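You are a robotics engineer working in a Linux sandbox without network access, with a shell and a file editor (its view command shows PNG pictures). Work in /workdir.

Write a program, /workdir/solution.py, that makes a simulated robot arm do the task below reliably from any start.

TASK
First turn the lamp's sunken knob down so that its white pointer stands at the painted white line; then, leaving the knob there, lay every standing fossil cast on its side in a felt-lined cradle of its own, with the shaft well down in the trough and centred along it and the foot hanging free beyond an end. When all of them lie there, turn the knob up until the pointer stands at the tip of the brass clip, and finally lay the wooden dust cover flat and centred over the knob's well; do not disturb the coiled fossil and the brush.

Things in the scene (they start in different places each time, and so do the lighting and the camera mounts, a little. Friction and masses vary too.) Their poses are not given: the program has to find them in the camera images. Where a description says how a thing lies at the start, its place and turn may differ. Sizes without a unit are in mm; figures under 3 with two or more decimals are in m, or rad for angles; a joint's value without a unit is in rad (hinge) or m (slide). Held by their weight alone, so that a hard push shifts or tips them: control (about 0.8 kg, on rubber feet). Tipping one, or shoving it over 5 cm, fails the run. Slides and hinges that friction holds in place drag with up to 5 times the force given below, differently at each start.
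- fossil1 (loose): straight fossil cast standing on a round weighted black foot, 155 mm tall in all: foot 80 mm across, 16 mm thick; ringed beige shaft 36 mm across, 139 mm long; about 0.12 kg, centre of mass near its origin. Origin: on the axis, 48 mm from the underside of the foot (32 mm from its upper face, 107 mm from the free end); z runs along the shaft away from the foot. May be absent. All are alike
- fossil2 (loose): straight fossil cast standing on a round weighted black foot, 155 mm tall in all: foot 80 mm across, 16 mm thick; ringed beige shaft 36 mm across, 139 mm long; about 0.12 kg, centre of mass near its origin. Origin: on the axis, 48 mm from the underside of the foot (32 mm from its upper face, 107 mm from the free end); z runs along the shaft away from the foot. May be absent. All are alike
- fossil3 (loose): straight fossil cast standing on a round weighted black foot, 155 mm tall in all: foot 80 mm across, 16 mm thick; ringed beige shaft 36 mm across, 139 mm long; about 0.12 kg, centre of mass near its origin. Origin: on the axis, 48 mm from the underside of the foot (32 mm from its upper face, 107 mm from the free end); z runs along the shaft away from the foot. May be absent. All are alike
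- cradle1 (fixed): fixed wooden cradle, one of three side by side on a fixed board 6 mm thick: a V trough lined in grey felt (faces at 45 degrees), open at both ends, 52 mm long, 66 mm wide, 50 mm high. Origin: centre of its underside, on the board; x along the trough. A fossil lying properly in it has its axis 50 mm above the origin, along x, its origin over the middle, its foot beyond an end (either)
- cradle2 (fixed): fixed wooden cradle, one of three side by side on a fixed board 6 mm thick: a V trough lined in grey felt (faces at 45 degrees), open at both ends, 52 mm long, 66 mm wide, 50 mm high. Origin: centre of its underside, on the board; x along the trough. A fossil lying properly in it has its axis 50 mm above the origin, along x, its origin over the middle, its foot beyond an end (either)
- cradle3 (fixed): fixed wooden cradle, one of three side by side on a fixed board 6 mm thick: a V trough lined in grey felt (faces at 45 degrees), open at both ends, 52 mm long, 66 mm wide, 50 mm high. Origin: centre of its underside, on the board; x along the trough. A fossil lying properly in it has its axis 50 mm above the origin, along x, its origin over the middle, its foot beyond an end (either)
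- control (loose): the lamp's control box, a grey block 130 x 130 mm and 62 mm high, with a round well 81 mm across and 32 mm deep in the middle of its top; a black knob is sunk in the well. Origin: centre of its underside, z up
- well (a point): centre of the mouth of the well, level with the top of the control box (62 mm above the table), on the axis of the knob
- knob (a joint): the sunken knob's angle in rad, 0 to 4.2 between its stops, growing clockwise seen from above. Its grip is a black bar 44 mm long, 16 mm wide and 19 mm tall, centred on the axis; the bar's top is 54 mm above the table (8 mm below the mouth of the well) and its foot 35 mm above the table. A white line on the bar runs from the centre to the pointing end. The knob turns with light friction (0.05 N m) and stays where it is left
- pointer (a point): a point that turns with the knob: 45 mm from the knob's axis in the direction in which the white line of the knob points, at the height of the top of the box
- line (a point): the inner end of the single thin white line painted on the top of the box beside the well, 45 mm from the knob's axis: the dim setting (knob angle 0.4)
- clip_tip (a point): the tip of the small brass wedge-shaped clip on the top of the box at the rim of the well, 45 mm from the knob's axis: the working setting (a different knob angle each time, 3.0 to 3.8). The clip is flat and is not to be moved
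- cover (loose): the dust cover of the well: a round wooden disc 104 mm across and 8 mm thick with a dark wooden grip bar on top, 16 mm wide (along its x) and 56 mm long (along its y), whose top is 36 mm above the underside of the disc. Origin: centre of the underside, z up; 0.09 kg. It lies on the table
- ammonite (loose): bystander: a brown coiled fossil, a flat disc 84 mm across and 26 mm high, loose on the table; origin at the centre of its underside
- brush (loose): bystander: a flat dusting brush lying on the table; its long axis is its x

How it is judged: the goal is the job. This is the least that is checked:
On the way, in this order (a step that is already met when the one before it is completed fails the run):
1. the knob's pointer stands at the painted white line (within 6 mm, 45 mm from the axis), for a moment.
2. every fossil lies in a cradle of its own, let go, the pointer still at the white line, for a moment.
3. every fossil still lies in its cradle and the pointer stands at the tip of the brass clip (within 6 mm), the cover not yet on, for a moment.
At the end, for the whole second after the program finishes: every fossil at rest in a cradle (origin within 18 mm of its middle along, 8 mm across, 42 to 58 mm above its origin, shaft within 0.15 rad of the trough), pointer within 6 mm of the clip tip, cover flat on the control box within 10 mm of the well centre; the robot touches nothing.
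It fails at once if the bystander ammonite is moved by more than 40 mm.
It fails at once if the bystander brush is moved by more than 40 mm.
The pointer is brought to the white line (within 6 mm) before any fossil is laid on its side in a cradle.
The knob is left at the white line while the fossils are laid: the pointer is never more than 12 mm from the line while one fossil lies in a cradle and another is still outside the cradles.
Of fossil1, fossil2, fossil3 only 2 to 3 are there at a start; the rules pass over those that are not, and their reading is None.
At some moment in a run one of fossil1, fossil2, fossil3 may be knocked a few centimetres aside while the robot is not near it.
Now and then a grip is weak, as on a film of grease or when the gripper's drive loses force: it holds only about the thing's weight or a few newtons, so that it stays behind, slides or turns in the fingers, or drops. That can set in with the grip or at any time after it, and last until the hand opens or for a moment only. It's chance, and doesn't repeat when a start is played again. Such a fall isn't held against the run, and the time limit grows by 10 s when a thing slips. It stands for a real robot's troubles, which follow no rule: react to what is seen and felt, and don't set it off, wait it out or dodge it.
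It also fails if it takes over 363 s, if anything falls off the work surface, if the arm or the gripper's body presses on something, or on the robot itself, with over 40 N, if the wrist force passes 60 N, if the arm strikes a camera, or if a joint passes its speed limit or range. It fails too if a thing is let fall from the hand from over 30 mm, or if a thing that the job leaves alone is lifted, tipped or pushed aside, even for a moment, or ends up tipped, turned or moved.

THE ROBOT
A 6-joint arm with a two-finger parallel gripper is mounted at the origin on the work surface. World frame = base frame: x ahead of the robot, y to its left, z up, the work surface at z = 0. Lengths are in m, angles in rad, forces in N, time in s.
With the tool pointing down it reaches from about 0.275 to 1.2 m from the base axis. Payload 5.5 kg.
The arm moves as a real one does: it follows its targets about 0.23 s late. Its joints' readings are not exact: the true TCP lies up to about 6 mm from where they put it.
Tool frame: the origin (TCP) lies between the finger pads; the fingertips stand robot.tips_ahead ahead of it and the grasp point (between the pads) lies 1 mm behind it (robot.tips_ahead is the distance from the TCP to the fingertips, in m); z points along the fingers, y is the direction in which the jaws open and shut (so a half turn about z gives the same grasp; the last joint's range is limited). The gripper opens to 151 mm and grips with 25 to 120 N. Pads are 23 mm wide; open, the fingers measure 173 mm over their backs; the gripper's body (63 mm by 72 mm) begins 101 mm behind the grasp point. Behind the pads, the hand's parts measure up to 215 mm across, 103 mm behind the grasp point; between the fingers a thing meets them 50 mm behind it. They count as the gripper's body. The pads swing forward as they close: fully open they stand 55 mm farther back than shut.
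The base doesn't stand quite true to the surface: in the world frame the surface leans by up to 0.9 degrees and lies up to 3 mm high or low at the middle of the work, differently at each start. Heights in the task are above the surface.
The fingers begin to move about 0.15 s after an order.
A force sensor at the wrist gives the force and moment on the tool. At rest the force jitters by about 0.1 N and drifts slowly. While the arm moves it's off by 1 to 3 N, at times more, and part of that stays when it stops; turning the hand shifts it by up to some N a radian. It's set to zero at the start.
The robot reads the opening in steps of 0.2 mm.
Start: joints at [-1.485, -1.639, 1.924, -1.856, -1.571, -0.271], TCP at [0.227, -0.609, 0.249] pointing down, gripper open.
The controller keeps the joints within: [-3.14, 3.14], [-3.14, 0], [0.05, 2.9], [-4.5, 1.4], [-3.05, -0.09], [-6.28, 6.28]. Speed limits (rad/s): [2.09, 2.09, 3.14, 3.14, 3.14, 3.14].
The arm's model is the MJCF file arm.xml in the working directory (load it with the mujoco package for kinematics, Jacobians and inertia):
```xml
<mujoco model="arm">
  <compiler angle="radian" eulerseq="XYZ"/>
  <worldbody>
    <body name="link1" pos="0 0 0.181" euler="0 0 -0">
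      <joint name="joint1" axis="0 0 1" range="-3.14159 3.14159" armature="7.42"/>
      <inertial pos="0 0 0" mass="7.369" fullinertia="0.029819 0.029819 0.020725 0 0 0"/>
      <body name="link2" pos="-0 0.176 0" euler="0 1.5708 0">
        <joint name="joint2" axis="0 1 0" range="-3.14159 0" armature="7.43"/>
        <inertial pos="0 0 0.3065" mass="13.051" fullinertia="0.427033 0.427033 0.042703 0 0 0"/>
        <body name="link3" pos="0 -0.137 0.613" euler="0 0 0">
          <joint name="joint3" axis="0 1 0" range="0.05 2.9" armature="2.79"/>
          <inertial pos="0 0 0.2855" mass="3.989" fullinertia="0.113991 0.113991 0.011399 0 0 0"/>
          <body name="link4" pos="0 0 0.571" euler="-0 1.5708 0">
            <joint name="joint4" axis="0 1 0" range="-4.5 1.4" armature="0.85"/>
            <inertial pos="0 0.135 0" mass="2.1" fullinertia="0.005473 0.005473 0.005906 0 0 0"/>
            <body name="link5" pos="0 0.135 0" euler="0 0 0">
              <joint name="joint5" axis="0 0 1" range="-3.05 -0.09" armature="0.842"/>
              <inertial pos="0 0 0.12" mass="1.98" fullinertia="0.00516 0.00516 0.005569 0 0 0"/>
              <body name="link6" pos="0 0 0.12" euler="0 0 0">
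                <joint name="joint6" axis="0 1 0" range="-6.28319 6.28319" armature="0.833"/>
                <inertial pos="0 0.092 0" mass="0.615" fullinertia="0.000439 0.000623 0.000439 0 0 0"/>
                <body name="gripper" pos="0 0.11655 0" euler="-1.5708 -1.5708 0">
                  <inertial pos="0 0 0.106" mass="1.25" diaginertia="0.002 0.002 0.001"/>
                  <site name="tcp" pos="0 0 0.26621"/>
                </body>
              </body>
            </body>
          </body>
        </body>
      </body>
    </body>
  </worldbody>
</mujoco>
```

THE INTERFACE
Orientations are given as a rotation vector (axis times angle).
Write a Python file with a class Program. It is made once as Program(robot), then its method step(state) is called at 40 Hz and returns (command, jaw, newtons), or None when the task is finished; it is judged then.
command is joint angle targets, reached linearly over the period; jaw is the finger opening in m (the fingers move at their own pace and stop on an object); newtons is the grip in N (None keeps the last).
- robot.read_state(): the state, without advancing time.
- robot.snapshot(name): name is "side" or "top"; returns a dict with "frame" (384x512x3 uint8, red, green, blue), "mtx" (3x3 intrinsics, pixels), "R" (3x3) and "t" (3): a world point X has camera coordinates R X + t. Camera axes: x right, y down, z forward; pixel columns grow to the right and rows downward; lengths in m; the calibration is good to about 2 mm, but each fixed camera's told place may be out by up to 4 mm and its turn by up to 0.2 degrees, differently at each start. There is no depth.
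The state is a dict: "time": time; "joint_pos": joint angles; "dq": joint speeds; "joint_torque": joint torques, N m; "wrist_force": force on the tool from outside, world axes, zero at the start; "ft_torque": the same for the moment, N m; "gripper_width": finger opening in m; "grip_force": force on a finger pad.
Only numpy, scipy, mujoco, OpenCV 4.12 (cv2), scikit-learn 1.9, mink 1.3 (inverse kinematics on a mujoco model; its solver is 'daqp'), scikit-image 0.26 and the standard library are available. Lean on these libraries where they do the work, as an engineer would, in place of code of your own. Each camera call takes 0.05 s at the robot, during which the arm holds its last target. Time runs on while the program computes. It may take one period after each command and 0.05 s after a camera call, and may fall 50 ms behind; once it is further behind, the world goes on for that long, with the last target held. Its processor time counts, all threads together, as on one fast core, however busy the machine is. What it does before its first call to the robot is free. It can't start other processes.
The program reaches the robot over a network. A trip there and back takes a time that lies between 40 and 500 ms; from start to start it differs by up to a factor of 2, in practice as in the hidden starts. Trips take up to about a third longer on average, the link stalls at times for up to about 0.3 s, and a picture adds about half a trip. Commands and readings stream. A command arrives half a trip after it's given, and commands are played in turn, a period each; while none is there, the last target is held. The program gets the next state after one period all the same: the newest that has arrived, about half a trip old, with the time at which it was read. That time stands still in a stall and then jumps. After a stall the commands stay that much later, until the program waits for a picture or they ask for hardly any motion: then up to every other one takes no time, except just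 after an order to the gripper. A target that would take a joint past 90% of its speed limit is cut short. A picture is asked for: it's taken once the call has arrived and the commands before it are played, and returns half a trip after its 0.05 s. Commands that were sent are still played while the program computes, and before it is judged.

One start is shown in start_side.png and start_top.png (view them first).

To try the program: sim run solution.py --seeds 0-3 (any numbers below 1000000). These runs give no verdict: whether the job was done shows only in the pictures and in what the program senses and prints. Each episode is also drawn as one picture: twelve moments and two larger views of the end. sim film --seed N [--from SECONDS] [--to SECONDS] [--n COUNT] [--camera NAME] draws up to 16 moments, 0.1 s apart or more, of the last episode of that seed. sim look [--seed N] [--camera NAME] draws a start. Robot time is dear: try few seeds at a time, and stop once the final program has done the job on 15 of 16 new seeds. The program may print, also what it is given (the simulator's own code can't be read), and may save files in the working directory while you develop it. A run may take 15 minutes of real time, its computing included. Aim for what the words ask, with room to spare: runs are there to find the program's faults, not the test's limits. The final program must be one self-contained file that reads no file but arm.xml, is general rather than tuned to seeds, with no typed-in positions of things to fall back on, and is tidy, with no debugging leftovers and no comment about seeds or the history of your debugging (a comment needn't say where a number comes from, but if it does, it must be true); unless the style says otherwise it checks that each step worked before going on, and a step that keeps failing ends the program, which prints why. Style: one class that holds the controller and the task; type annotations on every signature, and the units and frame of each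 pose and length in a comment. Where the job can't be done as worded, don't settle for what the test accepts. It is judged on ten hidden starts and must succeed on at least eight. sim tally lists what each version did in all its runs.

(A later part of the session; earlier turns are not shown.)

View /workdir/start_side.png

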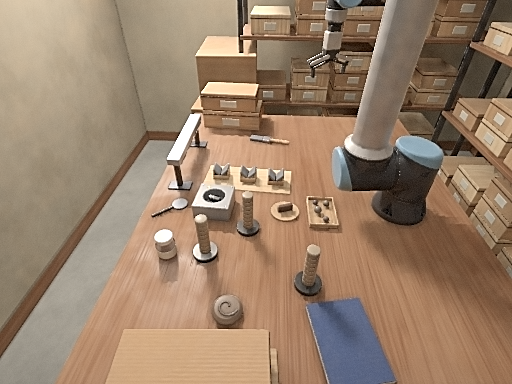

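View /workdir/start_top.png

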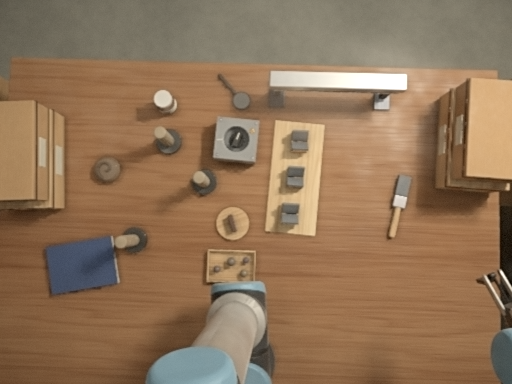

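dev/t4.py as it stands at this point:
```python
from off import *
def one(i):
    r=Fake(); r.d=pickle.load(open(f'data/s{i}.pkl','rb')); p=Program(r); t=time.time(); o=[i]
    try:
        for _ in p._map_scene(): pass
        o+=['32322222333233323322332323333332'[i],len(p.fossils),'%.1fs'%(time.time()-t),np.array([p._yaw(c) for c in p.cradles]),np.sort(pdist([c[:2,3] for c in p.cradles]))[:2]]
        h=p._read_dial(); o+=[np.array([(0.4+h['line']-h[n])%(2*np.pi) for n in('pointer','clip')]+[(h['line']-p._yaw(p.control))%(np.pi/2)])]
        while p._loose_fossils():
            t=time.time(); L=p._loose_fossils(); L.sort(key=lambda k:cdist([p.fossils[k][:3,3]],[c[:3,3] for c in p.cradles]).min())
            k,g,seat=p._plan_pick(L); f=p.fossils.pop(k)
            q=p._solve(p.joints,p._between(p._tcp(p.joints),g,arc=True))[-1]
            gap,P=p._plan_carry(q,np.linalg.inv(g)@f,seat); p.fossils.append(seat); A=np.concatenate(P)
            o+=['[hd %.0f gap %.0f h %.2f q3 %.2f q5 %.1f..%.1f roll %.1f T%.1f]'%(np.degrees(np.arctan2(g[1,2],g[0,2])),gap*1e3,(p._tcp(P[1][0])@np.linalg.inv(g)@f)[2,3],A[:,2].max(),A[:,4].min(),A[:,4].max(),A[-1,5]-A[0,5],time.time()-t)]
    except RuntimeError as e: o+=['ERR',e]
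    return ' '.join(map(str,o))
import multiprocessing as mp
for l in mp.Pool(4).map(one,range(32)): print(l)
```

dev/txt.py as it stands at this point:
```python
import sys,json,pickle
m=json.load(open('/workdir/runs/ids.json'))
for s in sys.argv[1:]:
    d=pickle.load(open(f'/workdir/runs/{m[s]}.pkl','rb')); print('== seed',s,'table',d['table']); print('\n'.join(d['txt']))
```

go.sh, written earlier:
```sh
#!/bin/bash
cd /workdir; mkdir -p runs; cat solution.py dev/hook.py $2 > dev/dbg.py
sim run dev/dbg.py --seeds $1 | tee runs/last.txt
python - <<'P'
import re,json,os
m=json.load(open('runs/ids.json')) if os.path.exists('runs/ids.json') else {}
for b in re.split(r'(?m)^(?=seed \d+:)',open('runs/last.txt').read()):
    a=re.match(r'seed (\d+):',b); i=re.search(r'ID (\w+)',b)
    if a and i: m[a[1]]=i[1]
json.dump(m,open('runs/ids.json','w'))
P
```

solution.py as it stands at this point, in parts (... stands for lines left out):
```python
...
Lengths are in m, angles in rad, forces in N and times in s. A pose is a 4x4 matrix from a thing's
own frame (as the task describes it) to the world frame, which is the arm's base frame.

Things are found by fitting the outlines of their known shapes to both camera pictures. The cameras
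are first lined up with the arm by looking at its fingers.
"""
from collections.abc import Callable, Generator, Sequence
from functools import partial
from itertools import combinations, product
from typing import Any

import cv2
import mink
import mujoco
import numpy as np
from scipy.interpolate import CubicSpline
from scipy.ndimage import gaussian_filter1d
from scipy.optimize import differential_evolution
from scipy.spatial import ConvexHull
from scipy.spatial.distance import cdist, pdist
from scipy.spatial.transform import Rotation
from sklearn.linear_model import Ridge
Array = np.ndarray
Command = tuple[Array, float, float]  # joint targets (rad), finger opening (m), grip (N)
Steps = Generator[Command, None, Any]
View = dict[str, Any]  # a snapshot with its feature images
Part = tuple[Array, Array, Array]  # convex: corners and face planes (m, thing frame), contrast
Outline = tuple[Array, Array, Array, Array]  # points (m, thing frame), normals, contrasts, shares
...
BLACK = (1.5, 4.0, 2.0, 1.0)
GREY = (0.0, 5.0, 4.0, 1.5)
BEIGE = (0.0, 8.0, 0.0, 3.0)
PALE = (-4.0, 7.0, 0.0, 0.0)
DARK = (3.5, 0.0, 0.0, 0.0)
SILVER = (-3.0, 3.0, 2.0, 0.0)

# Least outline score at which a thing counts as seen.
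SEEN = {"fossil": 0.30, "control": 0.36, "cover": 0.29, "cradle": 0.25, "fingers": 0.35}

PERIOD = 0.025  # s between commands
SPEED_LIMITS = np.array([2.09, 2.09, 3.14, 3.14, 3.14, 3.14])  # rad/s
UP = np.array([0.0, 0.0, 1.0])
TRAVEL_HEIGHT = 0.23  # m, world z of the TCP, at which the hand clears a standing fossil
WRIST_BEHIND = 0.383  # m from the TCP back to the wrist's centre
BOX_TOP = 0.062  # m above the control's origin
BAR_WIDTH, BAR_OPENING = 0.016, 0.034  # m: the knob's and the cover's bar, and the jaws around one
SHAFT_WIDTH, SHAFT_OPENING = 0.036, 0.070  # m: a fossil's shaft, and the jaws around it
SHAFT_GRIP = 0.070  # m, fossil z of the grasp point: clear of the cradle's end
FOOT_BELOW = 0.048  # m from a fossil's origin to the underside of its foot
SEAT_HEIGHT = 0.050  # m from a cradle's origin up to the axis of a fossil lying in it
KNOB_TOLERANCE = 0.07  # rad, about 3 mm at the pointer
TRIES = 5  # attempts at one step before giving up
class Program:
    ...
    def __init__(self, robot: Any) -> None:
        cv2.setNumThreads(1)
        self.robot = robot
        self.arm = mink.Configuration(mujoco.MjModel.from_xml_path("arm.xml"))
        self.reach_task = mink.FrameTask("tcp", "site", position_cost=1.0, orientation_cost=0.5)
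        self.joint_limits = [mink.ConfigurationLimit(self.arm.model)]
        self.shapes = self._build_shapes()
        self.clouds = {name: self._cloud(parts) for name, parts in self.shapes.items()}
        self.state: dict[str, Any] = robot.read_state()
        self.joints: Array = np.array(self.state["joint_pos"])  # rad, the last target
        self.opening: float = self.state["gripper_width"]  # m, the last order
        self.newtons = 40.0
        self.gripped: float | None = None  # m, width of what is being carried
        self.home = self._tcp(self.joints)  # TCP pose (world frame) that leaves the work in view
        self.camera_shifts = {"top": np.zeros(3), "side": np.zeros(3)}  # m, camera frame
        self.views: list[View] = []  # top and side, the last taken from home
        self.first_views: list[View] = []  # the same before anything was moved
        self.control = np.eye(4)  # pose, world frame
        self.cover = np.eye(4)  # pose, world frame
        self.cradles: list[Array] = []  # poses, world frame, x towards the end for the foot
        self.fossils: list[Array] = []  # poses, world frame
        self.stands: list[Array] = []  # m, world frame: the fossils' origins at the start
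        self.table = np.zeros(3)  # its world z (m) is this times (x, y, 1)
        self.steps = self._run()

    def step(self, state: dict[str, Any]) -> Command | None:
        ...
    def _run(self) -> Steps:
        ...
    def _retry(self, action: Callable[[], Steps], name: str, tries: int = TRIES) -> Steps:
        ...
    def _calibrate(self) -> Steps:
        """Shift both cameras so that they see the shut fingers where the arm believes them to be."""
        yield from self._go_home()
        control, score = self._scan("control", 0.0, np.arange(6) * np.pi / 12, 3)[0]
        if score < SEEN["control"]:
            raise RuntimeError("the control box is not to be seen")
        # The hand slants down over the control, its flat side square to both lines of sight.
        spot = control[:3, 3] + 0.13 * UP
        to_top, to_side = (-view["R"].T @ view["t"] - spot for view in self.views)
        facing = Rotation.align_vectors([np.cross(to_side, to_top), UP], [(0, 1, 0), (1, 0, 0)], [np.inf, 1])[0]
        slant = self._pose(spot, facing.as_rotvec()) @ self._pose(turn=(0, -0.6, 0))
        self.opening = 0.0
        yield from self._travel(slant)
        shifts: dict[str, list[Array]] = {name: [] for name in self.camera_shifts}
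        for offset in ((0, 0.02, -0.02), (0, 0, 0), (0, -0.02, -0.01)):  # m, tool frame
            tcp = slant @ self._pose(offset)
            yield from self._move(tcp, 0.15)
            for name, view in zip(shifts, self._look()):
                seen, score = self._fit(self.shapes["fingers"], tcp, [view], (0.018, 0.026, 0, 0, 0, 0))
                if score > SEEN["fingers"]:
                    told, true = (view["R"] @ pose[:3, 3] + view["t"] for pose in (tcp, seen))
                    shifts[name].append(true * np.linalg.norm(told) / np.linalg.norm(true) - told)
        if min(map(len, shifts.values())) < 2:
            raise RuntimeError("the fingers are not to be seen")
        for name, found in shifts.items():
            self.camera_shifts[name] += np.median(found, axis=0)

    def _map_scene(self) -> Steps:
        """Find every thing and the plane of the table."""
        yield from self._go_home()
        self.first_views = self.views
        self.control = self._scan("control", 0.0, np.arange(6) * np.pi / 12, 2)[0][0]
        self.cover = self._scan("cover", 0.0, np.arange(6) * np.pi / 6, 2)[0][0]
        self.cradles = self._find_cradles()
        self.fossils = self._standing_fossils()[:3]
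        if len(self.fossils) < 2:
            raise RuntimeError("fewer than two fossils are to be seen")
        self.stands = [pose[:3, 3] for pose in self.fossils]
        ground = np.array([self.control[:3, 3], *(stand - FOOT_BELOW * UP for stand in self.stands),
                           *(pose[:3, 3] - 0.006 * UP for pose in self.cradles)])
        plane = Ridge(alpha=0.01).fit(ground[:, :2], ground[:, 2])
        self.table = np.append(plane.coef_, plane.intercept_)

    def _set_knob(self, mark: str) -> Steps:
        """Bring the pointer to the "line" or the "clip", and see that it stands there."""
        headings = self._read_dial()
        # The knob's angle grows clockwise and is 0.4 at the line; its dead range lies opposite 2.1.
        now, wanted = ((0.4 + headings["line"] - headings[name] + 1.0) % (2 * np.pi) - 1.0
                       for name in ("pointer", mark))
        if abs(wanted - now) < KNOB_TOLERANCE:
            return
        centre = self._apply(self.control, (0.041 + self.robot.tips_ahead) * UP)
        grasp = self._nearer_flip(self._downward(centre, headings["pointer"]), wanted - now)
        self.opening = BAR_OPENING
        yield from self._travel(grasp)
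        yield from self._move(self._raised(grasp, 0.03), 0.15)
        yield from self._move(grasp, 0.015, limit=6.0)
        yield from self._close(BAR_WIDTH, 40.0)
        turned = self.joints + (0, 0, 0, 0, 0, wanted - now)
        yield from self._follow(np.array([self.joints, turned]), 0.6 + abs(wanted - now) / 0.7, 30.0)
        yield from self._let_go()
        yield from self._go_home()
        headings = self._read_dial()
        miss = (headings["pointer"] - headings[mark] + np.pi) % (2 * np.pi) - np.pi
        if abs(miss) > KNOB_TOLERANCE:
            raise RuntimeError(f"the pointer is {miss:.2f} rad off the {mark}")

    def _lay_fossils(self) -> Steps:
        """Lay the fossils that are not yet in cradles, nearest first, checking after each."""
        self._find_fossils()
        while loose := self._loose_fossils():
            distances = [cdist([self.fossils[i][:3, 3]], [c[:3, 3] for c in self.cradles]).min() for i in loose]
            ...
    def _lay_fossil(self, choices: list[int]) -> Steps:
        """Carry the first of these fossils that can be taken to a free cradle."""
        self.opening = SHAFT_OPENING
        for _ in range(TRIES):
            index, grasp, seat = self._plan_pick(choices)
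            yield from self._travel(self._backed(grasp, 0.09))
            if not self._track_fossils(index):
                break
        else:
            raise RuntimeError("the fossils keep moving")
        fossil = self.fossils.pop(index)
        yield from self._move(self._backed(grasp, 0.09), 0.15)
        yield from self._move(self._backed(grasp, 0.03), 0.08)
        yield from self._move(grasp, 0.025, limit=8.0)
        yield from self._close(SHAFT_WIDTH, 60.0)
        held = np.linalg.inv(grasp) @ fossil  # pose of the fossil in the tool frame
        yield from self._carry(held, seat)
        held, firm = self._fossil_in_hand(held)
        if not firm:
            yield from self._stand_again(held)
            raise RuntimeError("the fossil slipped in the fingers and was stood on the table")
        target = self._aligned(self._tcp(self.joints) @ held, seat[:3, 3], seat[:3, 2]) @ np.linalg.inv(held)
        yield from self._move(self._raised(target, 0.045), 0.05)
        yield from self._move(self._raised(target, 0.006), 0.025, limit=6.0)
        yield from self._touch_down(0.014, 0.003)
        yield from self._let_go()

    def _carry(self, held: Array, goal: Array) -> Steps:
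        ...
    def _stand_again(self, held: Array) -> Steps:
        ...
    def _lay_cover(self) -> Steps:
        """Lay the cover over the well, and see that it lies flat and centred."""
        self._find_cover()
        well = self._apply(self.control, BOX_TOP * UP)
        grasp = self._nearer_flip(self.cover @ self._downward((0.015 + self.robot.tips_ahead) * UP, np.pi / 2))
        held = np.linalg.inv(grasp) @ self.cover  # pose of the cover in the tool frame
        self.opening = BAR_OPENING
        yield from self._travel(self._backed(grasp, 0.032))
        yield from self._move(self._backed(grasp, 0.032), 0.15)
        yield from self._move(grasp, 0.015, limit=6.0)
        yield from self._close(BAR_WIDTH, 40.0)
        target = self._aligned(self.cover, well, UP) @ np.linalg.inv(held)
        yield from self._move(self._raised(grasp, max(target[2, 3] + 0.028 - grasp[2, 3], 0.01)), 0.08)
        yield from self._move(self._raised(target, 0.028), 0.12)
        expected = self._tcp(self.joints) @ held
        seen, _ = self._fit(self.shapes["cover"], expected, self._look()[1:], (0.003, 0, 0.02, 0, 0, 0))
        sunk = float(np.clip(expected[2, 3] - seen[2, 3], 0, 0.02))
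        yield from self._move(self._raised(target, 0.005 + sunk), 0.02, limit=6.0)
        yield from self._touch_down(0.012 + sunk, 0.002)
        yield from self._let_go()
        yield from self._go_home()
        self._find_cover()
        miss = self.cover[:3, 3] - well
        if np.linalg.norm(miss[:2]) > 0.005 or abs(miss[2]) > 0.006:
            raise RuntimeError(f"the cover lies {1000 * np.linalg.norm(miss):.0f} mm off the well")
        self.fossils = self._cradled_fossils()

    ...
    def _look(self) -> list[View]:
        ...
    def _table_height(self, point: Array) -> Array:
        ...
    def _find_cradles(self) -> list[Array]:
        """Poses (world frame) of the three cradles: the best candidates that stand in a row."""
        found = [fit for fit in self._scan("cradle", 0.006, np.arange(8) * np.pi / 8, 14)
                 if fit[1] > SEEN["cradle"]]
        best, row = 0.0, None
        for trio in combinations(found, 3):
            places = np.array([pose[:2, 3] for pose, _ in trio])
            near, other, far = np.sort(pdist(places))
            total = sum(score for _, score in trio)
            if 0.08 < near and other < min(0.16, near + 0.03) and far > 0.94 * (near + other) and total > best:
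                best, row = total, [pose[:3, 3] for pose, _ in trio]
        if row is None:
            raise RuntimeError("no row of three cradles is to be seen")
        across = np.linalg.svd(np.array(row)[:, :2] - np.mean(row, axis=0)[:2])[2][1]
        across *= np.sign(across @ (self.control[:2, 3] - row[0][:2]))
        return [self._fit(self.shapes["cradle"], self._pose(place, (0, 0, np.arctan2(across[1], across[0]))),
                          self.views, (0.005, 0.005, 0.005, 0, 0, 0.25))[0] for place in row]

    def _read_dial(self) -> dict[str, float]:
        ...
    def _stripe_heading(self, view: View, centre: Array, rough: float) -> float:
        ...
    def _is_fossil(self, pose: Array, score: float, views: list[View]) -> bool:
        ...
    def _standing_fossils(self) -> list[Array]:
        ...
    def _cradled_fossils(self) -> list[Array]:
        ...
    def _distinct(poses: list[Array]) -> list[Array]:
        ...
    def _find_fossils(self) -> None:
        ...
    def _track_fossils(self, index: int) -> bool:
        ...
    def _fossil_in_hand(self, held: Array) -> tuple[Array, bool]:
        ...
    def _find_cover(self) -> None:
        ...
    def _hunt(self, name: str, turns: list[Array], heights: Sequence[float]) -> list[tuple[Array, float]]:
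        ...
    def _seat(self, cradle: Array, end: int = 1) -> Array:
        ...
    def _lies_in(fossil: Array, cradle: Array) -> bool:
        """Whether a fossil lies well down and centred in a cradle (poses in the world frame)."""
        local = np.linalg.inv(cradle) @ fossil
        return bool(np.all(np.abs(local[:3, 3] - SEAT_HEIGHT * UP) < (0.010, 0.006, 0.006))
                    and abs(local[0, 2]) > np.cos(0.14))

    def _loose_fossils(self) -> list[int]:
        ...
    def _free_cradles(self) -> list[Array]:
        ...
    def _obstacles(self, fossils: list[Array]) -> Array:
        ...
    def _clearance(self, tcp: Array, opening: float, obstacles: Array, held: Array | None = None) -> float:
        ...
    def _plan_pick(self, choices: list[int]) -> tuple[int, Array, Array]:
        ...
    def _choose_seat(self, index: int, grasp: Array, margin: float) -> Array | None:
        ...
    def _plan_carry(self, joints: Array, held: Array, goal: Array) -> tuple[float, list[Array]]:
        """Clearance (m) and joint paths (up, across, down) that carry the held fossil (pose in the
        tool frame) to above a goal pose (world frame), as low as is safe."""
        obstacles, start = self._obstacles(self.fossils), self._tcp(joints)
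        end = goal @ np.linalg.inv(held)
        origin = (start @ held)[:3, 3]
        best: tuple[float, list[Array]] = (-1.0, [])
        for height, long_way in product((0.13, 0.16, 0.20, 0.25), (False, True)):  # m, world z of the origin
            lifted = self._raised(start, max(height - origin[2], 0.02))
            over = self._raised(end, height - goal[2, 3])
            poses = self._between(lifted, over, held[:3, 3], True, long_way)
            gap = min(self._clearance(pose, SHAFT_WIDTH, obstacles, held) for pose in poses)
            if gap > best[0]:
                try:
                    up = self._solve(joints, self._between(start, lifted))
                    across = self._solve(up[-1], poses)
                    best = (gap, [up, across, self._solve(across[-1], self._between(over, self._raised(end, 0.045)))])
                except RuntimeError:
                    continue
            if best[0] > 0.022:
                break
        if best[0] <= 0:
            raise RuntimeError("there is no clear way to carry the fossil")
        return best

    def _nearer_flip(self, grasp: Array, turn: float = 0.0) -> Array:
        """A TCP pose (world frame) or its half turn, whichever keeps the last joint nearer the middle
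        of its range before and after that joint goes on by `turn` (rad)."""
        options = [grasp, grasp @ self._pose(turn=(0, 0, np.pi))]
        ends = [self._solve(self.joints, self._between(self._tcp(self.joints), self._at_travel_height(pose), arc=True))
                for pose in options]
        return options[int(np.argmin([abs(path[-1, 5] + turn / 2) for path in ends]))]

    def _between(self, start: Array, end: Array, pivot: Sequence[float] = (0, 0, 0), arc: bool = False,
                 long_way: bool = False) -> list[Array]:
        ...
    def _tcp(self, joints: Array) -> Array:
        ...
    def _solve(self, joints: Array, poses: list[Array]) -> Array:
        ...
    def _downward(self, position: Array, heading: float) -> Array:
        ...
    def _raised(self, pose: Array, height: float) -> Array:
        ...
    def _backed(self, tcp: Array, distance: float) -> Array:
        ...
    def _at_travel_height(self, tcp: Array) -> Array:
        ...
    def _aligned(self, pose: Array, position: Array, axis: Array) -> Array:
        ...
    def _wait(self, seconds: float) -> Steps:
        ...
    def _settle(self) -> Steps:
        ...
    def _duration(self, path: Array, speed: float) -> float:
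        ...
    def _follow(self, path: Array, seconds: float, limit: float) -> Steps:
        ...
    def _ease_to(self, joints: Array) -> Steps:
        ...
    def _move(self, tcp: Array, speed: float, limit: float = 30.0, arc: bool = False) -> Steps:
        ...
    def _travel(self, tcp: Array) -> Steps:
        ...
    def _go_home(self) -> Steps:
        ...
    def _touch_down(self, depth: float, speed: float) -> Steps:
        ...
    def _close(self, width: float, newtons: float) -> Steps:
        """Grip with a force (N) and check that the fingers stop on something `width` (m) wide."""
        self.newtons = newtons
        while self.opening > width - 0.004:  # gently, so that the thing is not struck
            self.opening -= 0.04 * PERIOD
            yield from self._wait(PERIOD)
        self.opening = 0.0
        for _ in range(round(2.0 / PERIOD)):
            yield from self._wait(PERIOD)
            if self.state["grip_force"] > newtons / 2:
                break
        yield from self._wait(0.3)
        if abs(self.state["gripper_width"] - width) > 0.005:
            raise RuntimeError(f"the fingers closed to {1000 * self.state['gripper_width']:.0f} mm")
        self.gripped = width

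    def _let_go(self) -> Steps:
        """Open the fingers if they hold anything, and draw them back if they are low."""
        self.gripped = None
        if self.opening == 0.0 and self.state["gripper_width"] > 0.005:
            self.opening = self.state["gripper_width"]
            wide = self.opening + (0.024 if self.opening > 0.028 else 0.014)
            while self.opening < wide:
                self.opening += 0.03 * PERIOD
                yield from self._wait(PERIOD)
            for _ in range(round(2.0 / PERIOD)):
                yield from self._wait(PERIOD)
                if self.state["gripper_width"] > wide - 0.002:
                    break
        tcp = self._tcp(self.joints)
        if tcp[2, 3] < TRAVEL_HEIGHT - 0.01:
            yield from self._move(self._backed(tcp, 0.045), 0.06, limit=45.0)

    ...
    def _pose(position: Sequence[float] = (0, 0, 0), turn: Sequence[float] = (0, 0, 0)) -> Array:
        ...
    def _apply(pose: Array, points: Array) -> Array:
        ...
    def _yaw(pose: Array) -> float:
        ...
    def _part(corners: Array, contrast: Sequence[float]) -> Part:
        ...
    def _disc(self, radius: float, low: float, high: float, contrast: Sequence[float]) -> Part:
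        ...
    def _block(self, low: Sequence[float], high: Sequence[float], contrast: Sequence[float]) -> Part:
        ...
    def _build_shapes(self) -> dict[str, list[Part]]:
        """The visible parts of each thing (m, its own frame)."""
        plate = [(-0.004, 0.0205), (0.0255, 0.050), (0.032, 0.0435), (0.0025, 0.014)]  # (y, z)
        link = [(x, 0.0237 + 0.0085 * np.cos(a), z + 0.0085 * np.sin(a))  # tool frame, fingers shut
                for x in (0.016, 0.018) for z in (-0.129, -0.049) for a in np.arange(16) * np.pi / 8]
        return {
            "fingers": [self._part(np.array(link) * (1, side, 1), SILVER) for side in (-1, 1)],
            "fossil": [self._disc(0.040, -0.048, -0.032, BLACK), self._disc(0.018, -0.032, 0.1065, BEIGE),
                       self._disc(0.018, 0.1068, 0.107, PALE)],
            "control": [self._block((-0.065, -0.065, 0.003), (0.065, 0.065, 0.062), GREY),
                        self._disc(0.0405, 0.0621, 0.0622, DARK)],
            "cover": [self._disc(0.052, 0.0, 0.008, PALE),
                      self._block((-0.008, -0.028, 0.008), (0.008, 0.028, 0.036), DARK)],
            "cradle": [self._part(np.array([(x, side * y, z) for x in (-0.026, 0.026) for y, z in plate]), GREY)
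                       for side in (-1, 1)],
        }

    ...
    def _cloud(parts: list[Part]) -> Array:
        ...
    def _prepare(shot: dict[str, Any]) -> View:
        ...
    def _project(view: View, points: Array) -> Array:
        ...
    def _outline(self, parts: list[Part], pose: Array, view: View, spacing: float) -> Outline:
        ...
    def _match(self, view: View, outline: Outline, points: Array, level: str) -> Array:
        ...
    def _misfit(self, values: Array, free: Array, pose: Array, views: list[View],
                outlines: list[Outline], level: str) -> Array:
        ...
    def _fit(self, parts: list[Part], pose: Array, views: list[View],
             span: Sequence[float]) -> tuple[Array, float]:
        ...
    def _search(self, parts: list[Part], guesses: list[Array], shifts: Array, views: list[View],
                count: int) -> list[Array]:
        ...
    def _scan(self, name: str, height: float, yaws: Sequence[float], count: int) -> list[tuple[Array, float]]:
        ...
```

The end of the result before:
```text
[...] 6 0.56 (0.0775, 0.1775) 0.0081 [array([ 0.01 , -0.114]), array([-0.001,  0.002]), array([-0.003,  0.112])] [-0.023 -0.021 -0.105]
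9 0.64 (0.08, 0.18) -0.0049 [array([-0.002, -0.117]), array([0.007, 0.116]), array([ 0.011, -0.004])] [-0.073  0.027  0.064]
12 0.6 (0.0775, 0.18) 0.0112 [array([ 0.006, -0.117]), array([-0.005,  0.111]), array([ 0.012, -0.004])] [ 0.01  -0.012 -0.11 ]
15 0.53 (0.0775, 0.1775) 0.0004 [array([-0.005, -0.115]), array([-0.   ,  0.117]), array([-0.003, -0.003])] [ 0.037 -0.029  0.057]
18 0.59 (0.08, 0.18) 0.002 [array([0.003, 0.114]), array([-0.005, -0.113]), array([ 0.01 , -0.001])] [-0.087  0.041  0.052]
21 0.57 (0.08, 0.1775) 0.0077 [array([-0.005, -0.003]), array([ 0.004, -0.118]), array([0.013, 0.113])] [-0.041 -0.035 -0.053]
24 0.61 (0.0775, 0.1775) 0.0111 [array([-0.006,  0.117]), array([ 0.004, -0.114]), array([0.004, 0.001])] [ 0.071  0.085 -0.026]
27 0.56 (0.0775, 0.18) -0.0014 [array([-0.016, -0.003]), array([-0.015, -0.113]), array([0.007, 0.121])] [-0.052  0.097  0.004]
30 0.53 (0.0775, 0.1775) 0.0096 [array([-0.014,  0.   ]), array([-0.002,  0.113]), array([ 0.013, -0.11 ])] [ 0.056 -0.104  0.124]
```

```bash
cd /workdir; python - <<'E'
s=open('solution.py').read()
def rep(a,b,n=1):
    global s
    assert s.count(a)>=1,a
    s=s.replace(a,b)
rep("for x in (0.016, 0.018) for z in (-0.129, -0.049)","for x in (0.018, 0.020) for z in (-0.131, -0.051)")
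rep('''        slant = self._pose(spot, facing.as_rotvec()) @ self._pose(turn=(0, -0.6, 0))
        self.opening = 0.0
        yield from self._travel(slant)
''','''        slants = [self._pose(spot, facing.as_rotvec()) @ self._pose(turn=(0, -dip, 0)) for dip in (0.7, 0.85, 1.0)]
        self.opening = 0.0
        yield from self._travel(slants[0])
''')
rep('''        for offset in ((0, 0.02, -0.02), (0, 0, 0), (0, -0.02, -0.01)):  # m, tool frame
            tcp = slant @ self._pose(offset)
''','''        for tcp in slants:
''')
rep('''        return [self._fit(self.shapes["cradle"], self._pose(place, (0, 0, np.arctan2(across[1], across[0]))),
                          self.views, (0.005, 0.005, 0.005, 0, 0, 0.25))[0] for place in row]
''','''        board = self._pose(np.mean(row, axis=0) * (1, 1, 0), (0, 0, np.arctan2(across[1], across[0])))
        board, score = self._fit(self.shapes["board"], board, self.views, (0.02, 0.02, 0.018, 0, 0, 0.2))
        if score < SEEN["board"]:
            raise RuntimeError("the cradles' board is not to be seen")
        guesses = [self._pose((*place[:2], board[2, 3] + BOARD_TOP), (0, 0, self._yaw(board))) for place in row]
        return [self._fit(self.shapes["cradle"], guess, self.views[:1], (0.007, 0.007, 0, 0, 0, 0.2))[0]
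                for guess in guesses]
''')
rep('"cradle": 0.25,','"cradle": 0.25, "board": 0.30,')
rep("BOX_TOP = 0.062","BOARD_TOP = 0.006  # m above the table\nBOX_TOP = 0.062")
rep('self._scan("cradle", 0.006,','self._scan("cradle", BOARD_TOP,')
rep("pose[:3, 3] - 0.006 * UP for","pose[:3, 3] - BOARD_TOP * UP for")
rep('''"cover": [self._disc(0.052, 0.0, 0.008, PALE),''','''"board": [self._block((-0.079, -0.179, 0.005), (0.079, 0.179, BOARD_TOP), PALE)],
            "cover": [self._disc(0.052, 0.006, 0.008, PALE),''')
rep('''        self.table = np.zeros(3)''','''        self.aim = np.zeros(3)  # m, world frame: added to targets of the downward hand near the control
        self.table = np.zeros(3)''')
rep('''        centre = self._apply(self.control, (0.041 + self.robot.tips_ahead) * UP)
        grasp = self._nearer_flip(self._downward(centre, headings["pointer"]), wanted - now)
''','''        before, bar = self.control, headings["pointer"]
        centre = self._apply(before, (0.041 + self.robot.tips_ahead) * UP) + self.aim
        grasp = self._nearer_flip(self._downward(centre, bar), wanted - now)
''')
rep('''        yield from self._close(BAR_WIDTH, 40.0)
        turned''','''        yield from self._close(BAR_WIDTH, 30.0)
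        turned''')
rep('''rad off the {mark}")
''','''rad off the {mark}")
        if abs(wanted - now) > 1.0:
            # A hand that turns off the knob's axis nudges the box, and so shows by how much it was off.
            first, last = (np.array([np.cos(angle), np.sin(angle)]) for angle in (bar, headings["pointer"]))
            off = np.linalg.solve(np.eye(2) - np.outer(last, first), (self.control - before)[:2, 3])
            self.aim[:2] -= off.clip(-0.005, 0.005)
''')
rep('''        grasp = self._nearer_flip(self.cover @ self._downward((0.015 + self.robot.tips_ahead) * UP, np.pi / 2))
''','''        grasp = self._nearer_flip(self._pose(self.aim) @ self.cover
                                  @ self._downward((0.015 + self.robot.tips_ahead) * UP, np.pi / 2))
''')
rep("self._close(SHAFT_WIDTH, 60.0)","self._close(SHAFT_WIDTH, 80.0)")
rep("(0.010, 0.006, 0.006)","(0.010, 0.006, 0.007)")
rep('''        options = [grasp, grasp @ self._pose(turn=(0, 0, np.pi))]
        ends = [self._solve(self.joints, self._between(self._tcp(self.joints), self._at_travel_height(pose), arc=True))
                for pose in options]
        return options[int(np.argmin([abs(path[-1, 5] + turn / 2) for path in ends]))]
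''','''        start = self._at_travel_height(self._tcp(self.joints))
        best, least = grasp, np.inf
        for pose in (grasp, grasp @ self._pose(turn=(0, 0, np.pi))):
            with suppress(RuntimeError):
                last = self._solve(self.joints, self._between(start, self._at_travel_height(pose), arc=True))[-1, 5]
                if abs(last + turn / 2) < least:
                    best, least = pose, abs(last + turn / 2)
        return best
''')
rep("from functools","from contextlib import suppress\nfrom functools")
rep('''                try:
                    up =''','''                with suppress(RuntimeError):
                    up =''')
rep('''                except RuntimeError:
                    continue
''','')
rep('''        if abs(self.state["gripper_width"] - width) > 0.005:
            raise RuntimeError(f"the fingers closed to {1000 * self.state['gripper_width']:.0f} mm")
''','''        reading, force = self.state["gripper_width"], self.state["grip_force"]
        if not -0.006 < reading - width < 0.003 or force < newtons / 2:  # the pads give a little
            raise RuntimeError(f"the fingers closed to {1000 * reading:.0f} mm with {force:.0f} N")
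''')
rep("(0.024 if self.opening > 0.028 else 0.014)","(0.024 if self.opening > 0.028 else 0.017)")
open('solution.py','w').write(s)
E
cat >> dev/hook.py <<'E'
    def _retry(s,a,name,tries=TRIES):
        yield from super()._retry(a,name,min(tries,4))
E
OMP_NUM_THREADS=1 python dev/t4.py | cut -c1-90 | grep -c ERR;  time dev/go.sh 0-5 | grep -v drawn; python dev/txt.py 0 1 2 3 4 5 | grep -vE "look|_track|_calib|fit _cradled|fossil .*\[0. 0. 1.\]"
```

```text
0
seed 0: ran (194.2 s, 11.82 s of it while the program computed)
  peaks (forces smoothed over 0.04 s; joint_speed as a share of its limit): {'wrist_N': 15.24, 'joint_speed': 0.49}
  printed:
    ID 0e98d5
    Done.
seed 1: ran (193.09 s, 10.18 s of it while the program computed)
  peaks (forces smoothed over 0.04 s; joint_speed as a share of its limit): {'wrist_N': 21.35, 'joint_speed': 0.51}
  printed:
    ID 146467
    72 s, laying the fossils: the fossil does not lie properly in its cradle
    163 s, turning the knob up: the pointer is 0.07 rad off the clip
    Done.
seed 2: ran (192.67 s, 9.07 s of it while the program computed)
  peaks (forces smoothed over 0.04 s; joint_speed as a share of its limit): {'wrist_N': 17.92, 'joint_speed': 0.5}
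  printed:
    ID 3178eb
    Done.
seed 3: ran (174.84 s, 9.62 s of it while the program computed)
  peaks (forces smoothed over 0.04 s; joint_speed as a share of its limit): {'wrist_N': 16.03, 'joint_speed': 0.48}
  printed:
    ID 64ddf5
    137 s, laying the cover: the fingers closed to 16 mm with 2 N
    Done.
seed 4: ran (160.3 s, 10.71 s of it while the program computed)
  peaks (forces smoothed over 0.04 s; joint_speed as a share of its limit): {'wrist_N': 20.18, 'joint_speed': 0.51}
  printed:
    ID f85f1b
    Done.
seed 5: ran (161.24 s, 8.6 s of it while the program computed)
  peaks (forces smoothed over 0.04 s; joint_speed as a share of its limit): {'wrist_N': 18.62, 'joint_speed': 0.5}
  printed:
    ID c18a68
    Done.
6 run
== seed 0 table [-0.00935558  0.00902363  0.00837665]
14.8 dial {'pointer': 5.601, 'clip': 4.381, 'line': 1.44} [650.4   1.9  -0.2] 1.328
27.2 closed 14.0 mm 29 N dF [-6.2 -0.8  9.2]
38.8 dial {'pointer': 1.428, 'clip': 4.381, 'line': 1.466} [652.7  -0.3  -0.1] 1.332
49.6 closed 32.7 mm 80 N dF [-1.2 -1.4 11. ]
57.0   fit _fossil_in_hand [ 0.639 -0.191  0.09 ] d [  0.3  -0.3 -12.8] dz [ 0.002  0.002 -0.051] sc 0.41
66.1 touch after 14.0 mm, peak 0.3 end -0.0
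72.6 fossil [ 0.638 -0.19   0.056] [ 0.172 -0.985 -0.006] IN [ 2.3  1.4 48.2] [-1.    -0.005 -0.006]
85.0 closed 32.7 mm 80 N dF [-1.3 -1.1  9.8]
91.5   fit _fossil_in_hand [ 0.523 -0.218  0.097] d [-0.5 -0.7 -5.7] dz [0.011 0.003 0.044] sc 0.39
99.8 touch after 11.3 mm, peak 2.2 end 2.2
106.1 fossil [ 0.524 -0.216  0.053] [ 0.145 -0.989 -0.042] IN [ 2.7 -0.2 45.5] [-0.998  0.049 -0.042]
106.1 fossil [ 0.638 -0.191  0.055] [ 0.168 -0.986  0.002] IN [ 1.7  1.3 46.7] [-1.    -0.001  0.002]
118.0 closed 32.7 mm 81 N dF [-0.9 -0.6  7. ]
125.0   fit _fossil_in_hand [ 0.413 -0.246  0.098] d [-1.7 -1.6 -4.7] dz [-0.025  0.001  0.063] sc 0.42
132.9 touch after 10.5 mm, peak 2.4 end 2.4
139.1 fossil [ 0.414 -0.241  0.055] [ 0.049 -0.999 -0.013] IN [ 5.7  0.1 47.6] [-1.     0.01  -0.013]
139.1 fossil [ 0.524 -0.216  0.054] [ 0.149 -0.988 -0.047] IN [ 3.  -0.4 45.7] [-0.998  0.044 -0.047]
139.1 fossil [ 0.638 -0.19   0.057] [ 0.165 -0.986 -0.008] IN [ 2.8  1.4 48.9] [-1.     0.002 -0.008]
139.1 dial {'pointer': 1.423, 'clip': 4.381, 'line': 1.457} [652.4  -0.6  -0.3] 1.341
139.1 dial {'pointer': 1.424, 'clip': 4.381, 'line': 1.457} [652.6  -0.9  -0.6] 1.335
148.7 closed 14.0 mm 29 N dF [-4.5  0.7  8. ]
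161.8 dial {'pointer': 4.403, 'clip': 4.346, 'line': 1.431} [652.1  -2.9  -0.1] 1.327
161.8 cover [-169.7  -28.9    2.3] [0. 0. 1.]
171.9 closed 13.5 mm 40 N dF [-0.8  0.3  7.6]
176.2   fit _lay_cover [ 0.652 -0.003  0.087] d [-0.1  0.  -3.4] dz [0. 0. 0.] sc 0.42
181.4 touch after 4.8 mm, peak 2.5 end 2.5
188.9   fit _find_cover [ 0.653 -0.002  0.066] d [-4.5  1.   3.9] dz [0. 0. 0.] sc 0.30
188.9 cover [ 0.5  1.  65.9] [0. 0. 1.]
== seed 1 table [-0.0099739  -0.00734935  0.0040065 ]
14.3 dial {'pointer': 6.224, 'clip': 5.114, 'line': 1.763} [668.4  59.5  -5. ] 0.088
26.3 closed 14.0 mm 29 N dF [-4.   3.6  8.3]
38.4 dial {'pointer': 1.721, 'clip': 5.105, 'line': 1.772} [669.6  58.5  -5.5] 0.098
49.2 closed 32.4 mm 80 N dF [-1.8 -2.3 13.9]
56.7   fit _fossil_in_hand [ 0.649 -0.287  0.087] d [  3.2  -7.1 -15. ] dz [ 0.067 -0.014 -0.018] sc 0.37
65.7 touch after 14.0 mm, peak 0.3 end 0.0
72.0 fossil [ 0.647 -0.265  0.052] [-0.201 -0.979  0.029] IN [16.9  1.6 44.8] [-0.999 -0.035  0.029]
77.0 fossil [ 0.647 -0.265  0.052] [-0.199 -0.98   0.025] IN [16.9  1.4 44.7] [-0.999 -0.037  0.025]
86.9 closed 32.7 mm 81 N dF [-2.7  0.5  2.9]
90.5   fit _fossil_in_hand [ 0.646 -0.28   0.099] d [ 0.5 -0.1 -2.6] dz [ 0.029 -0.007 -0.005] sc 0.38
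98.9 touch after 12.7 mm, peak 2.4 end 2.4
105.2 fossil [ 0.644 -0.279  0.052] [-0.193 -0.981  0.017] IN [ 3.1  1.6 44.7] [-0.999 -0.043  0.017]
116.2 closed 32.9 mm 80 N dF [-2.  -1.3 10.6]
122.6   fit _fossil_in_hand [ 0.528 -0.27   0.093] d [ 1.2 -4.7 -8.9] dz [-0.008  0.001  0.008] sc 0.37
131.3 touch after 14.0 mm, peak 0.2 end -0.2
137.6 fossil [ 0.644 -0.28   0.051] [-0.19  -0.982  0.013] IN [ 2.1  1.5 44.3] [-0.999 -0.046  0.013]
137.6 fossil [ 0.525 -0.266  0.052] [-0.085 -0.996  0.025] IN [ 1.5  1.9 44.9] [-0.999  0.026  0.025]
137.6 dial {'pointer': 1.723, 'clip': 5.105, 'line': 1.772} [669.4  58.5  -5.4] 0.103
137.6 dial {'pointer': 1.718, 'clip': 5.114, 'line': 1.772} [669.6  58.5  -5.3] 0.097
147.3 closed 14.0 mm 29 N dF [-6.3 -0.  10. ]
163.1 dial {'pointer': 5.187, 'clip': 5.114, 'line': 1.763} [669.5  58.   -5.7] 0.098
163.1 dial {'pointer': 5.153, 'clip': 5.096, 'line': 1.78} [669.8  58.7  -5.4] 0.095
163.1 cover [-169.    59.2    3.5] [0. 0. 1.]
173.5 closed 13.7 mm 39 N dF [-1.3  0.1  8.1]
177.9   fit _lay_cover [0.671 0.059 0.082] d [ 1.6  0.  -3. ] dz [0. 0. 0.] sc 0.47
183.3 touch after 5.5 mm, peak 3.0 end 3.0
190.0   fit _find_cover [0.671 0.057 0.057] d [ 0.9 -1.2  0.6] dz [0. 0. 0.] sc 0.47
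190.0 cover [ 0.9 -1.2 62.6] [0. 0. 1.]
== seed 2 table [-0.00324369  0.00801461 -0.00027335]
14.6 dial {'pointer': 6.212, 'clip': 4.808, 'line': 1.833} [610.7  82.9  -2.9] 0.147
26.7 closed 14.0 mm 29 N dF [-4.3  0.1  8.2]
39.2 dial {'pointer': 1.839, 'clip': 4.835, 'line': 1.85} [614.4  79.2  -3.5] 0.163
50.2 closed 32.7 mm 80 N dF [-0.8 -2.7 10.7]
57.4   fit _fossil_in_hand [ 0.587 -0.263  0.088] d [ 1.  -7.5 -9. ] dz [0.03  0.005 0.024] sc 0.41
65.5 touch after 11.2 mm, peak 2.0 end 2.0
73.2 fossil [ 0.588 -0.252  0.049] [ 0.149 -0.988 -0.032] IN [ 4.5 -2.  46.6] [-0.999  0.007 -0.032]
84.7 closed 32.7 mm 80 N dF [-1.  -1.5  9.5]
91.3   fit _fossil_in_hand [ 0.467 -0.269  0.092] d [ 0.1 -3.9 -5.1] dz [0.046 0.009 0.038] sc 0.39
97.9 touch after 7.0 mm, peak 2.3 end 2.3
104.0 fossil [ 0.588 -0.252  0.048] [ 0.14  -0.99  -0.014] IN [ 4.7 -2.6 46.2] [-1.     0.017 -0.014]
104.0 fossil [ 0.469 -0.266  0.05 ] [ 0.161 -0.987  0.016] IN [ 1.6 -2.4 47.5] [-1.     0.001  0.016]
115.4 closed 32.7 mm 81 N dF [-0.6 -1.1  6.5]
124.2   fit _fossil_in_hand [ 0.356 -0.308  0.093] d [-1.5 -7.  -4.3] dz [-0.063 -0.005  0.071] sc 0.37
131.7 touch after 9.0 mm, peak 2.2 end 2.2
139.6 fossil [ 0.588 -0.252  0.049] [ 0.14  -0.99   0.002] IN [ 4.9 -2.4 46.5] [-1.     0.017  0.002]
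139.6 fossil [ 0.469 -0.265  0.05 ] [ 0.155 -0.988  0.   ] IN [ 1.9 -2.2 47.5] [-1.     0.007  0.   ]
139.6 fossil [ 0.36  -0.297  0.051] [ 0.149 -0.988 -0.031] IN [ 5.5 -2.8 48.5] [-1.    -0.001 -0.031]
139.6 dial {'pointer': 1.841, 'clip': 4.835, 'line': 1.85} [614.4  79.1  -4. ] 0.171
139.6 dial {'pointer': 1.842, 'clip': 4.835, 'line': 1.841} [614.9  80.   -3. ] 0.15
149.1 closed 14.2 mm 29 N dF [-10.4  -1.2  13.9]
163.5 dial {'pointer': 4.801, 'clip': 4.817, 'line': 1.85} [615.2  81.3  -2.8] 0.147
163.5 cover [-154.3  -89.3    0.3] [0. 0. 1.]
173.2 closed 13.7 mm 40 N dF [-1.5  0.5  9.4]
177.5   fit _lay_cover [0.616 0.081 0.084] d [ 0.8  0.  -2.9] dz [0. 0. 0.] sc 0.46
182.9 touch after 5.2 mm, peak 2.5 end 2.5
189.6   fit _find_cover [0.615 0.082 0.062] d [-0.3  0.2  2.4] dz [0. 0. 0.] sc 0.45
189.6 cover [-0.3  0.2 64.4] [0. 0. 1.]
== seed 3 table [-7.67461370e-05 -2.20002038e-04 -3.85775467e-03]
15.2 dial {'pointer': 6.083, 'clip': 4.913, 'line': 1.815} [601.5 144.   -4.2] 0.096
27.4 closed 14.0 mm 29 N dF [-5.1 -2.1  9. ]
40.0 dial {'pointer': 1.848, 'clip': 4.922, 'line': 1.833} [605.  140.2  -3.9] 0.121
51.7 closed 32.5 mm 81 N dF [-0.4 -0.3  4.5]
59.0   fit _fossil_in_hand [ 0.566 -0.304  0.094] d [  1.5 -11.8  -3.3] dz [0.046 0.001 0.115] sc 0.35
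64.0 touch after 1.2 mm, peak 2.4 end 2.4
70.4 fossil [ 0.566 -0.289  0.052] [-0.137 -0.991  0.002] IN [ 5.6 -1.1 49.9] [-1.    -0.008  0.002]
82.4 closed 32.7 mm 81 N dF [-0.3 -0.5  4.4]
90.0   fit _fossil_in_hand [ 0.454 -0.293  0.095] d [-0.5 -6.8 -2.3] dz [ 0.067 -0.001  0.056] sc 0.41
96.8 touch after 6.1 mm, peak 2.4 end 2.4
103.0 fossil [ 0.567 -0.288  0.052] [-0.137 -0.99   0.014] IN [ 6.5 -1.4 50. ] [-1.    -0.008  0.014]
103.0 fossil [ 0.454 -0.285  0.052] [-0.003 -1.     0.009] IN [ 4.   0.7 49.5] [-0.998 -0.067  0.009]
103.0 dial {'pointer': 1.853, 'clip': 4.922, 'line': 1.841} [605.2 140.7  -4.2] 0.132
103.0 dial {'pointer': 1.856, 'clip': 4.913, 'line': 1.841} [605.4 140.5  -4.2] 0.131
112.8 closed 14.2 mm 29 N dF [-8.4 -1.5 12.1]
127.2 dial {'pointer': 4.915, 'clip': 4.922, 'line': 1.833} [605.6 140.4  -4.5] 0.127
127.2 cover [ -30.2 -184.     1.9] [0. 0. 1.]
144.9 cover [ -29.2 -185.6    1.3] [0. 0. 1.]
154.9 closed 13.7 mm 40 N dF [-0.7  0.2  5.9]
159.3   fit _lay_cover [0.608 0.14  0.083] d [ 2.8  0.  -2.4] dz [0. 0. 0.] sc 0.41
164.5 touch after 4.4 mm, peak 2.5 end 2.5
171.7   fit _find_cover [0.607 0.141 0.06 ] d [-3.5  1.   2.8] dz [ 0.  0. -0.] sc 0.46
171.7 cover [ 1.5  1.  64.8] [0. 0. 1.]
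== seed 4 table [-0.00972526 -0.00568974  0.00768623]
14.5 dial {'pointer': 0.016, 'clip': 5.306, 'line': 1.998} [566.2  86.3  -0.6] 0.316
26.4 closed 14.0 mm 29 N dF [-4.8  4.2 10. ]
38.8 dial {'pointer': 2.009, 'clip': 5.315, 'line': 1.998} [569.3  83.4  -0.8] 0.298
49.8 closed 32.7 mm 80 N dF [-1.  -2.2 13. ]
56.7   fit _fossil_in_hand [ 0.644 -0.175  0.098] d [ 3.3 -5.6 -7.5] dz [0.051 0.009 0.059] sc 0.36
64.1 touch after 9.3 mm, peak 2.0 end 2.0
71.7 fossil [ 0.637 -0.167  0.055] [ 0.15  -0.989 -0.001] IN [ 5.5  3.  45.2] [-0.999 -0.043 -0.001]
82.8 closed 32.7 mm 80 N dF [-1.4 -1.4  9.7]
89.4   fit _fossil_in_hand [ 0.526 -0.192  0.095] d [ 0.1 -5.1 -9.6] dz [-0.025 -0.003 -0.052] sc 0.38
98.2 touch after 14.0 mm, peak 2.3 end 2.3
104.5 fossil [ 0.528 -0.185  0.057] [ 0.176 -0.984 -0.027] IN [ 3.7 -1.6 46.6] [-0.999  0.026 -0.027]
104.5 fossil [ 0.637 -0.165  0.056] [ 0.148 -0.989 -0.004] IN [ 7.   3.  46.2] [-0.999 -0.042 -0.004]
104.5 dial {'pointer': 2.021, 'clip': 5.315, 'line': 2.007} [569.1  83.5  -0.8] 0.314
104.5 dial {'pointer': 2.018, 'clip': 5.315, 'line': 2.007} [569.1  83.6  -1. ] 0.316
114.3 closed 14.0 mm 29 N dF [-6.3 -0.3 10.8]
130.2 dial {'pointer': 5.313, 'clip': 5.306, 'line': 2.007} [568.7  83.1  -1.3] 0.318
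130.2 cover [-140.1  -55.6    5.3] [0. 0. 1.]
140.1 closed 13.5 mm 40 N dF [-1.4  0.8  7.8]
144.2   fit _lay_cover [0.569 0.083 0.084] d [-0.2  0.  -4.3] dz [0. 0. 0.] sc 0.32
148.9 touch after 4.3 mm, peak 2.6 end 2.6
155.4   fit _find_cover [0.57  0.082 0.063] d [-4.1  4.1  1.9] dz [ 0.  0. -0.] sc 0.32
155.4   fit _hunt [0.568 0.083 0.064] d [-1.6  0.9 -2.6] dz [ 0.107 -0.04  -0.006] sc 0.31
155.4 cover [ 0.9 -0.9 63.9] [0. 0. 1.]
== seed 5 table [-0.003263    0.01271621  0.00012585]
16.0 dial {'pointer': 6.257, 'clip': 5.271, 'line': 1.676} [619.7  21.   -3.5] 0.005
28.1 closed 14.0 mm 29 N dF [-4.9  4.5  9.8]
40.4 dial {'pointer': 1.722, 'clip': 5.262, 'line': 1.702} [622.   18.5  -3.3] 0.016
51.9 closed 32.7 mm 80 N dF [-1.7 -2.2 10.9]
59.5   fit _fossil_in_hand [ 0.665 -0.18   0.092] d [ 3.1  0.3 -5. ] dz [0.052 0.003 0.065] sc 0.41
66.2 touch after 6.3 mm, peak 2.2 end 2.2
73.9 fossil [ 0.661 -0.186  0.051] [ 0.023 -1.    -0.005] IN [-3.9  1.  48.6] [-0.999 -0.031 -0.005]
85.8 closed 32.7 mm 81 N dF [-1.1 -1.3  7.4]
94.0   fit _fossil_in_hand [ 0.543 -0.158  0.095] d [ 0.2 -2.1 -2.6] dz [-0.021  0.002  0.058] sc 0.40
100.4 touch after 5.3 mm, peak 2.3 end 2.3
108.5 fossil [ 0.661 -0.186  0.05 ] [ 0.019 -1.    -0.005] IN [-4.2  1.1 48. ] [-1.    -0.028 -0.005]
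108.5 fossil [ 0.542 -0.157  0.049] [ 0.002 -1.    -0.013] IN [ 0.7  0.7 46.4] [-1.    -0.004 -0.013]
108.5 dial {'pointer': 1.725, 'clip': 5.262, 'line': 1.702} [622.1  18.5  -3.2] 0.008
108.5 dial {'pointer': 1.717, 'clip': 5.271, 'line': 1.702} [621.7  18.4  -3.2] 0.015
118.5 closed 14.0 mm 29 N dF [-4.9  0.9  9. ]
130.7 dial {'pointer': 5.285, 'clip': 5.271, 'line': 1.693} [622.   18.5  -2.5] 0.004
130.7 cover [-191.    53.3    2.2] [0. 0. 1.]
141.2 closed 13.5 mm 40 N dF [-1.8  0.4 10.3]
145.8   fit _lay_cover [0.621 0.019 0.085] d [-0.6  0.  -2.4] dz [0. 0. 0.] sc 0.44
151.2 touch after 4.5 mm, peak 2.8 end 2.8
158.1   fit _find_cover [0.621 0.018 0.06 ] d [-0.9 -0.9  0.7] dz [ 0.  0. -0.] sc 0.46
158.1 cover [-0.9 -0.9 62.7] [0. 0. 1.]

real	5m4.655s
user	0m0.055s
sys	0m0.013s
```

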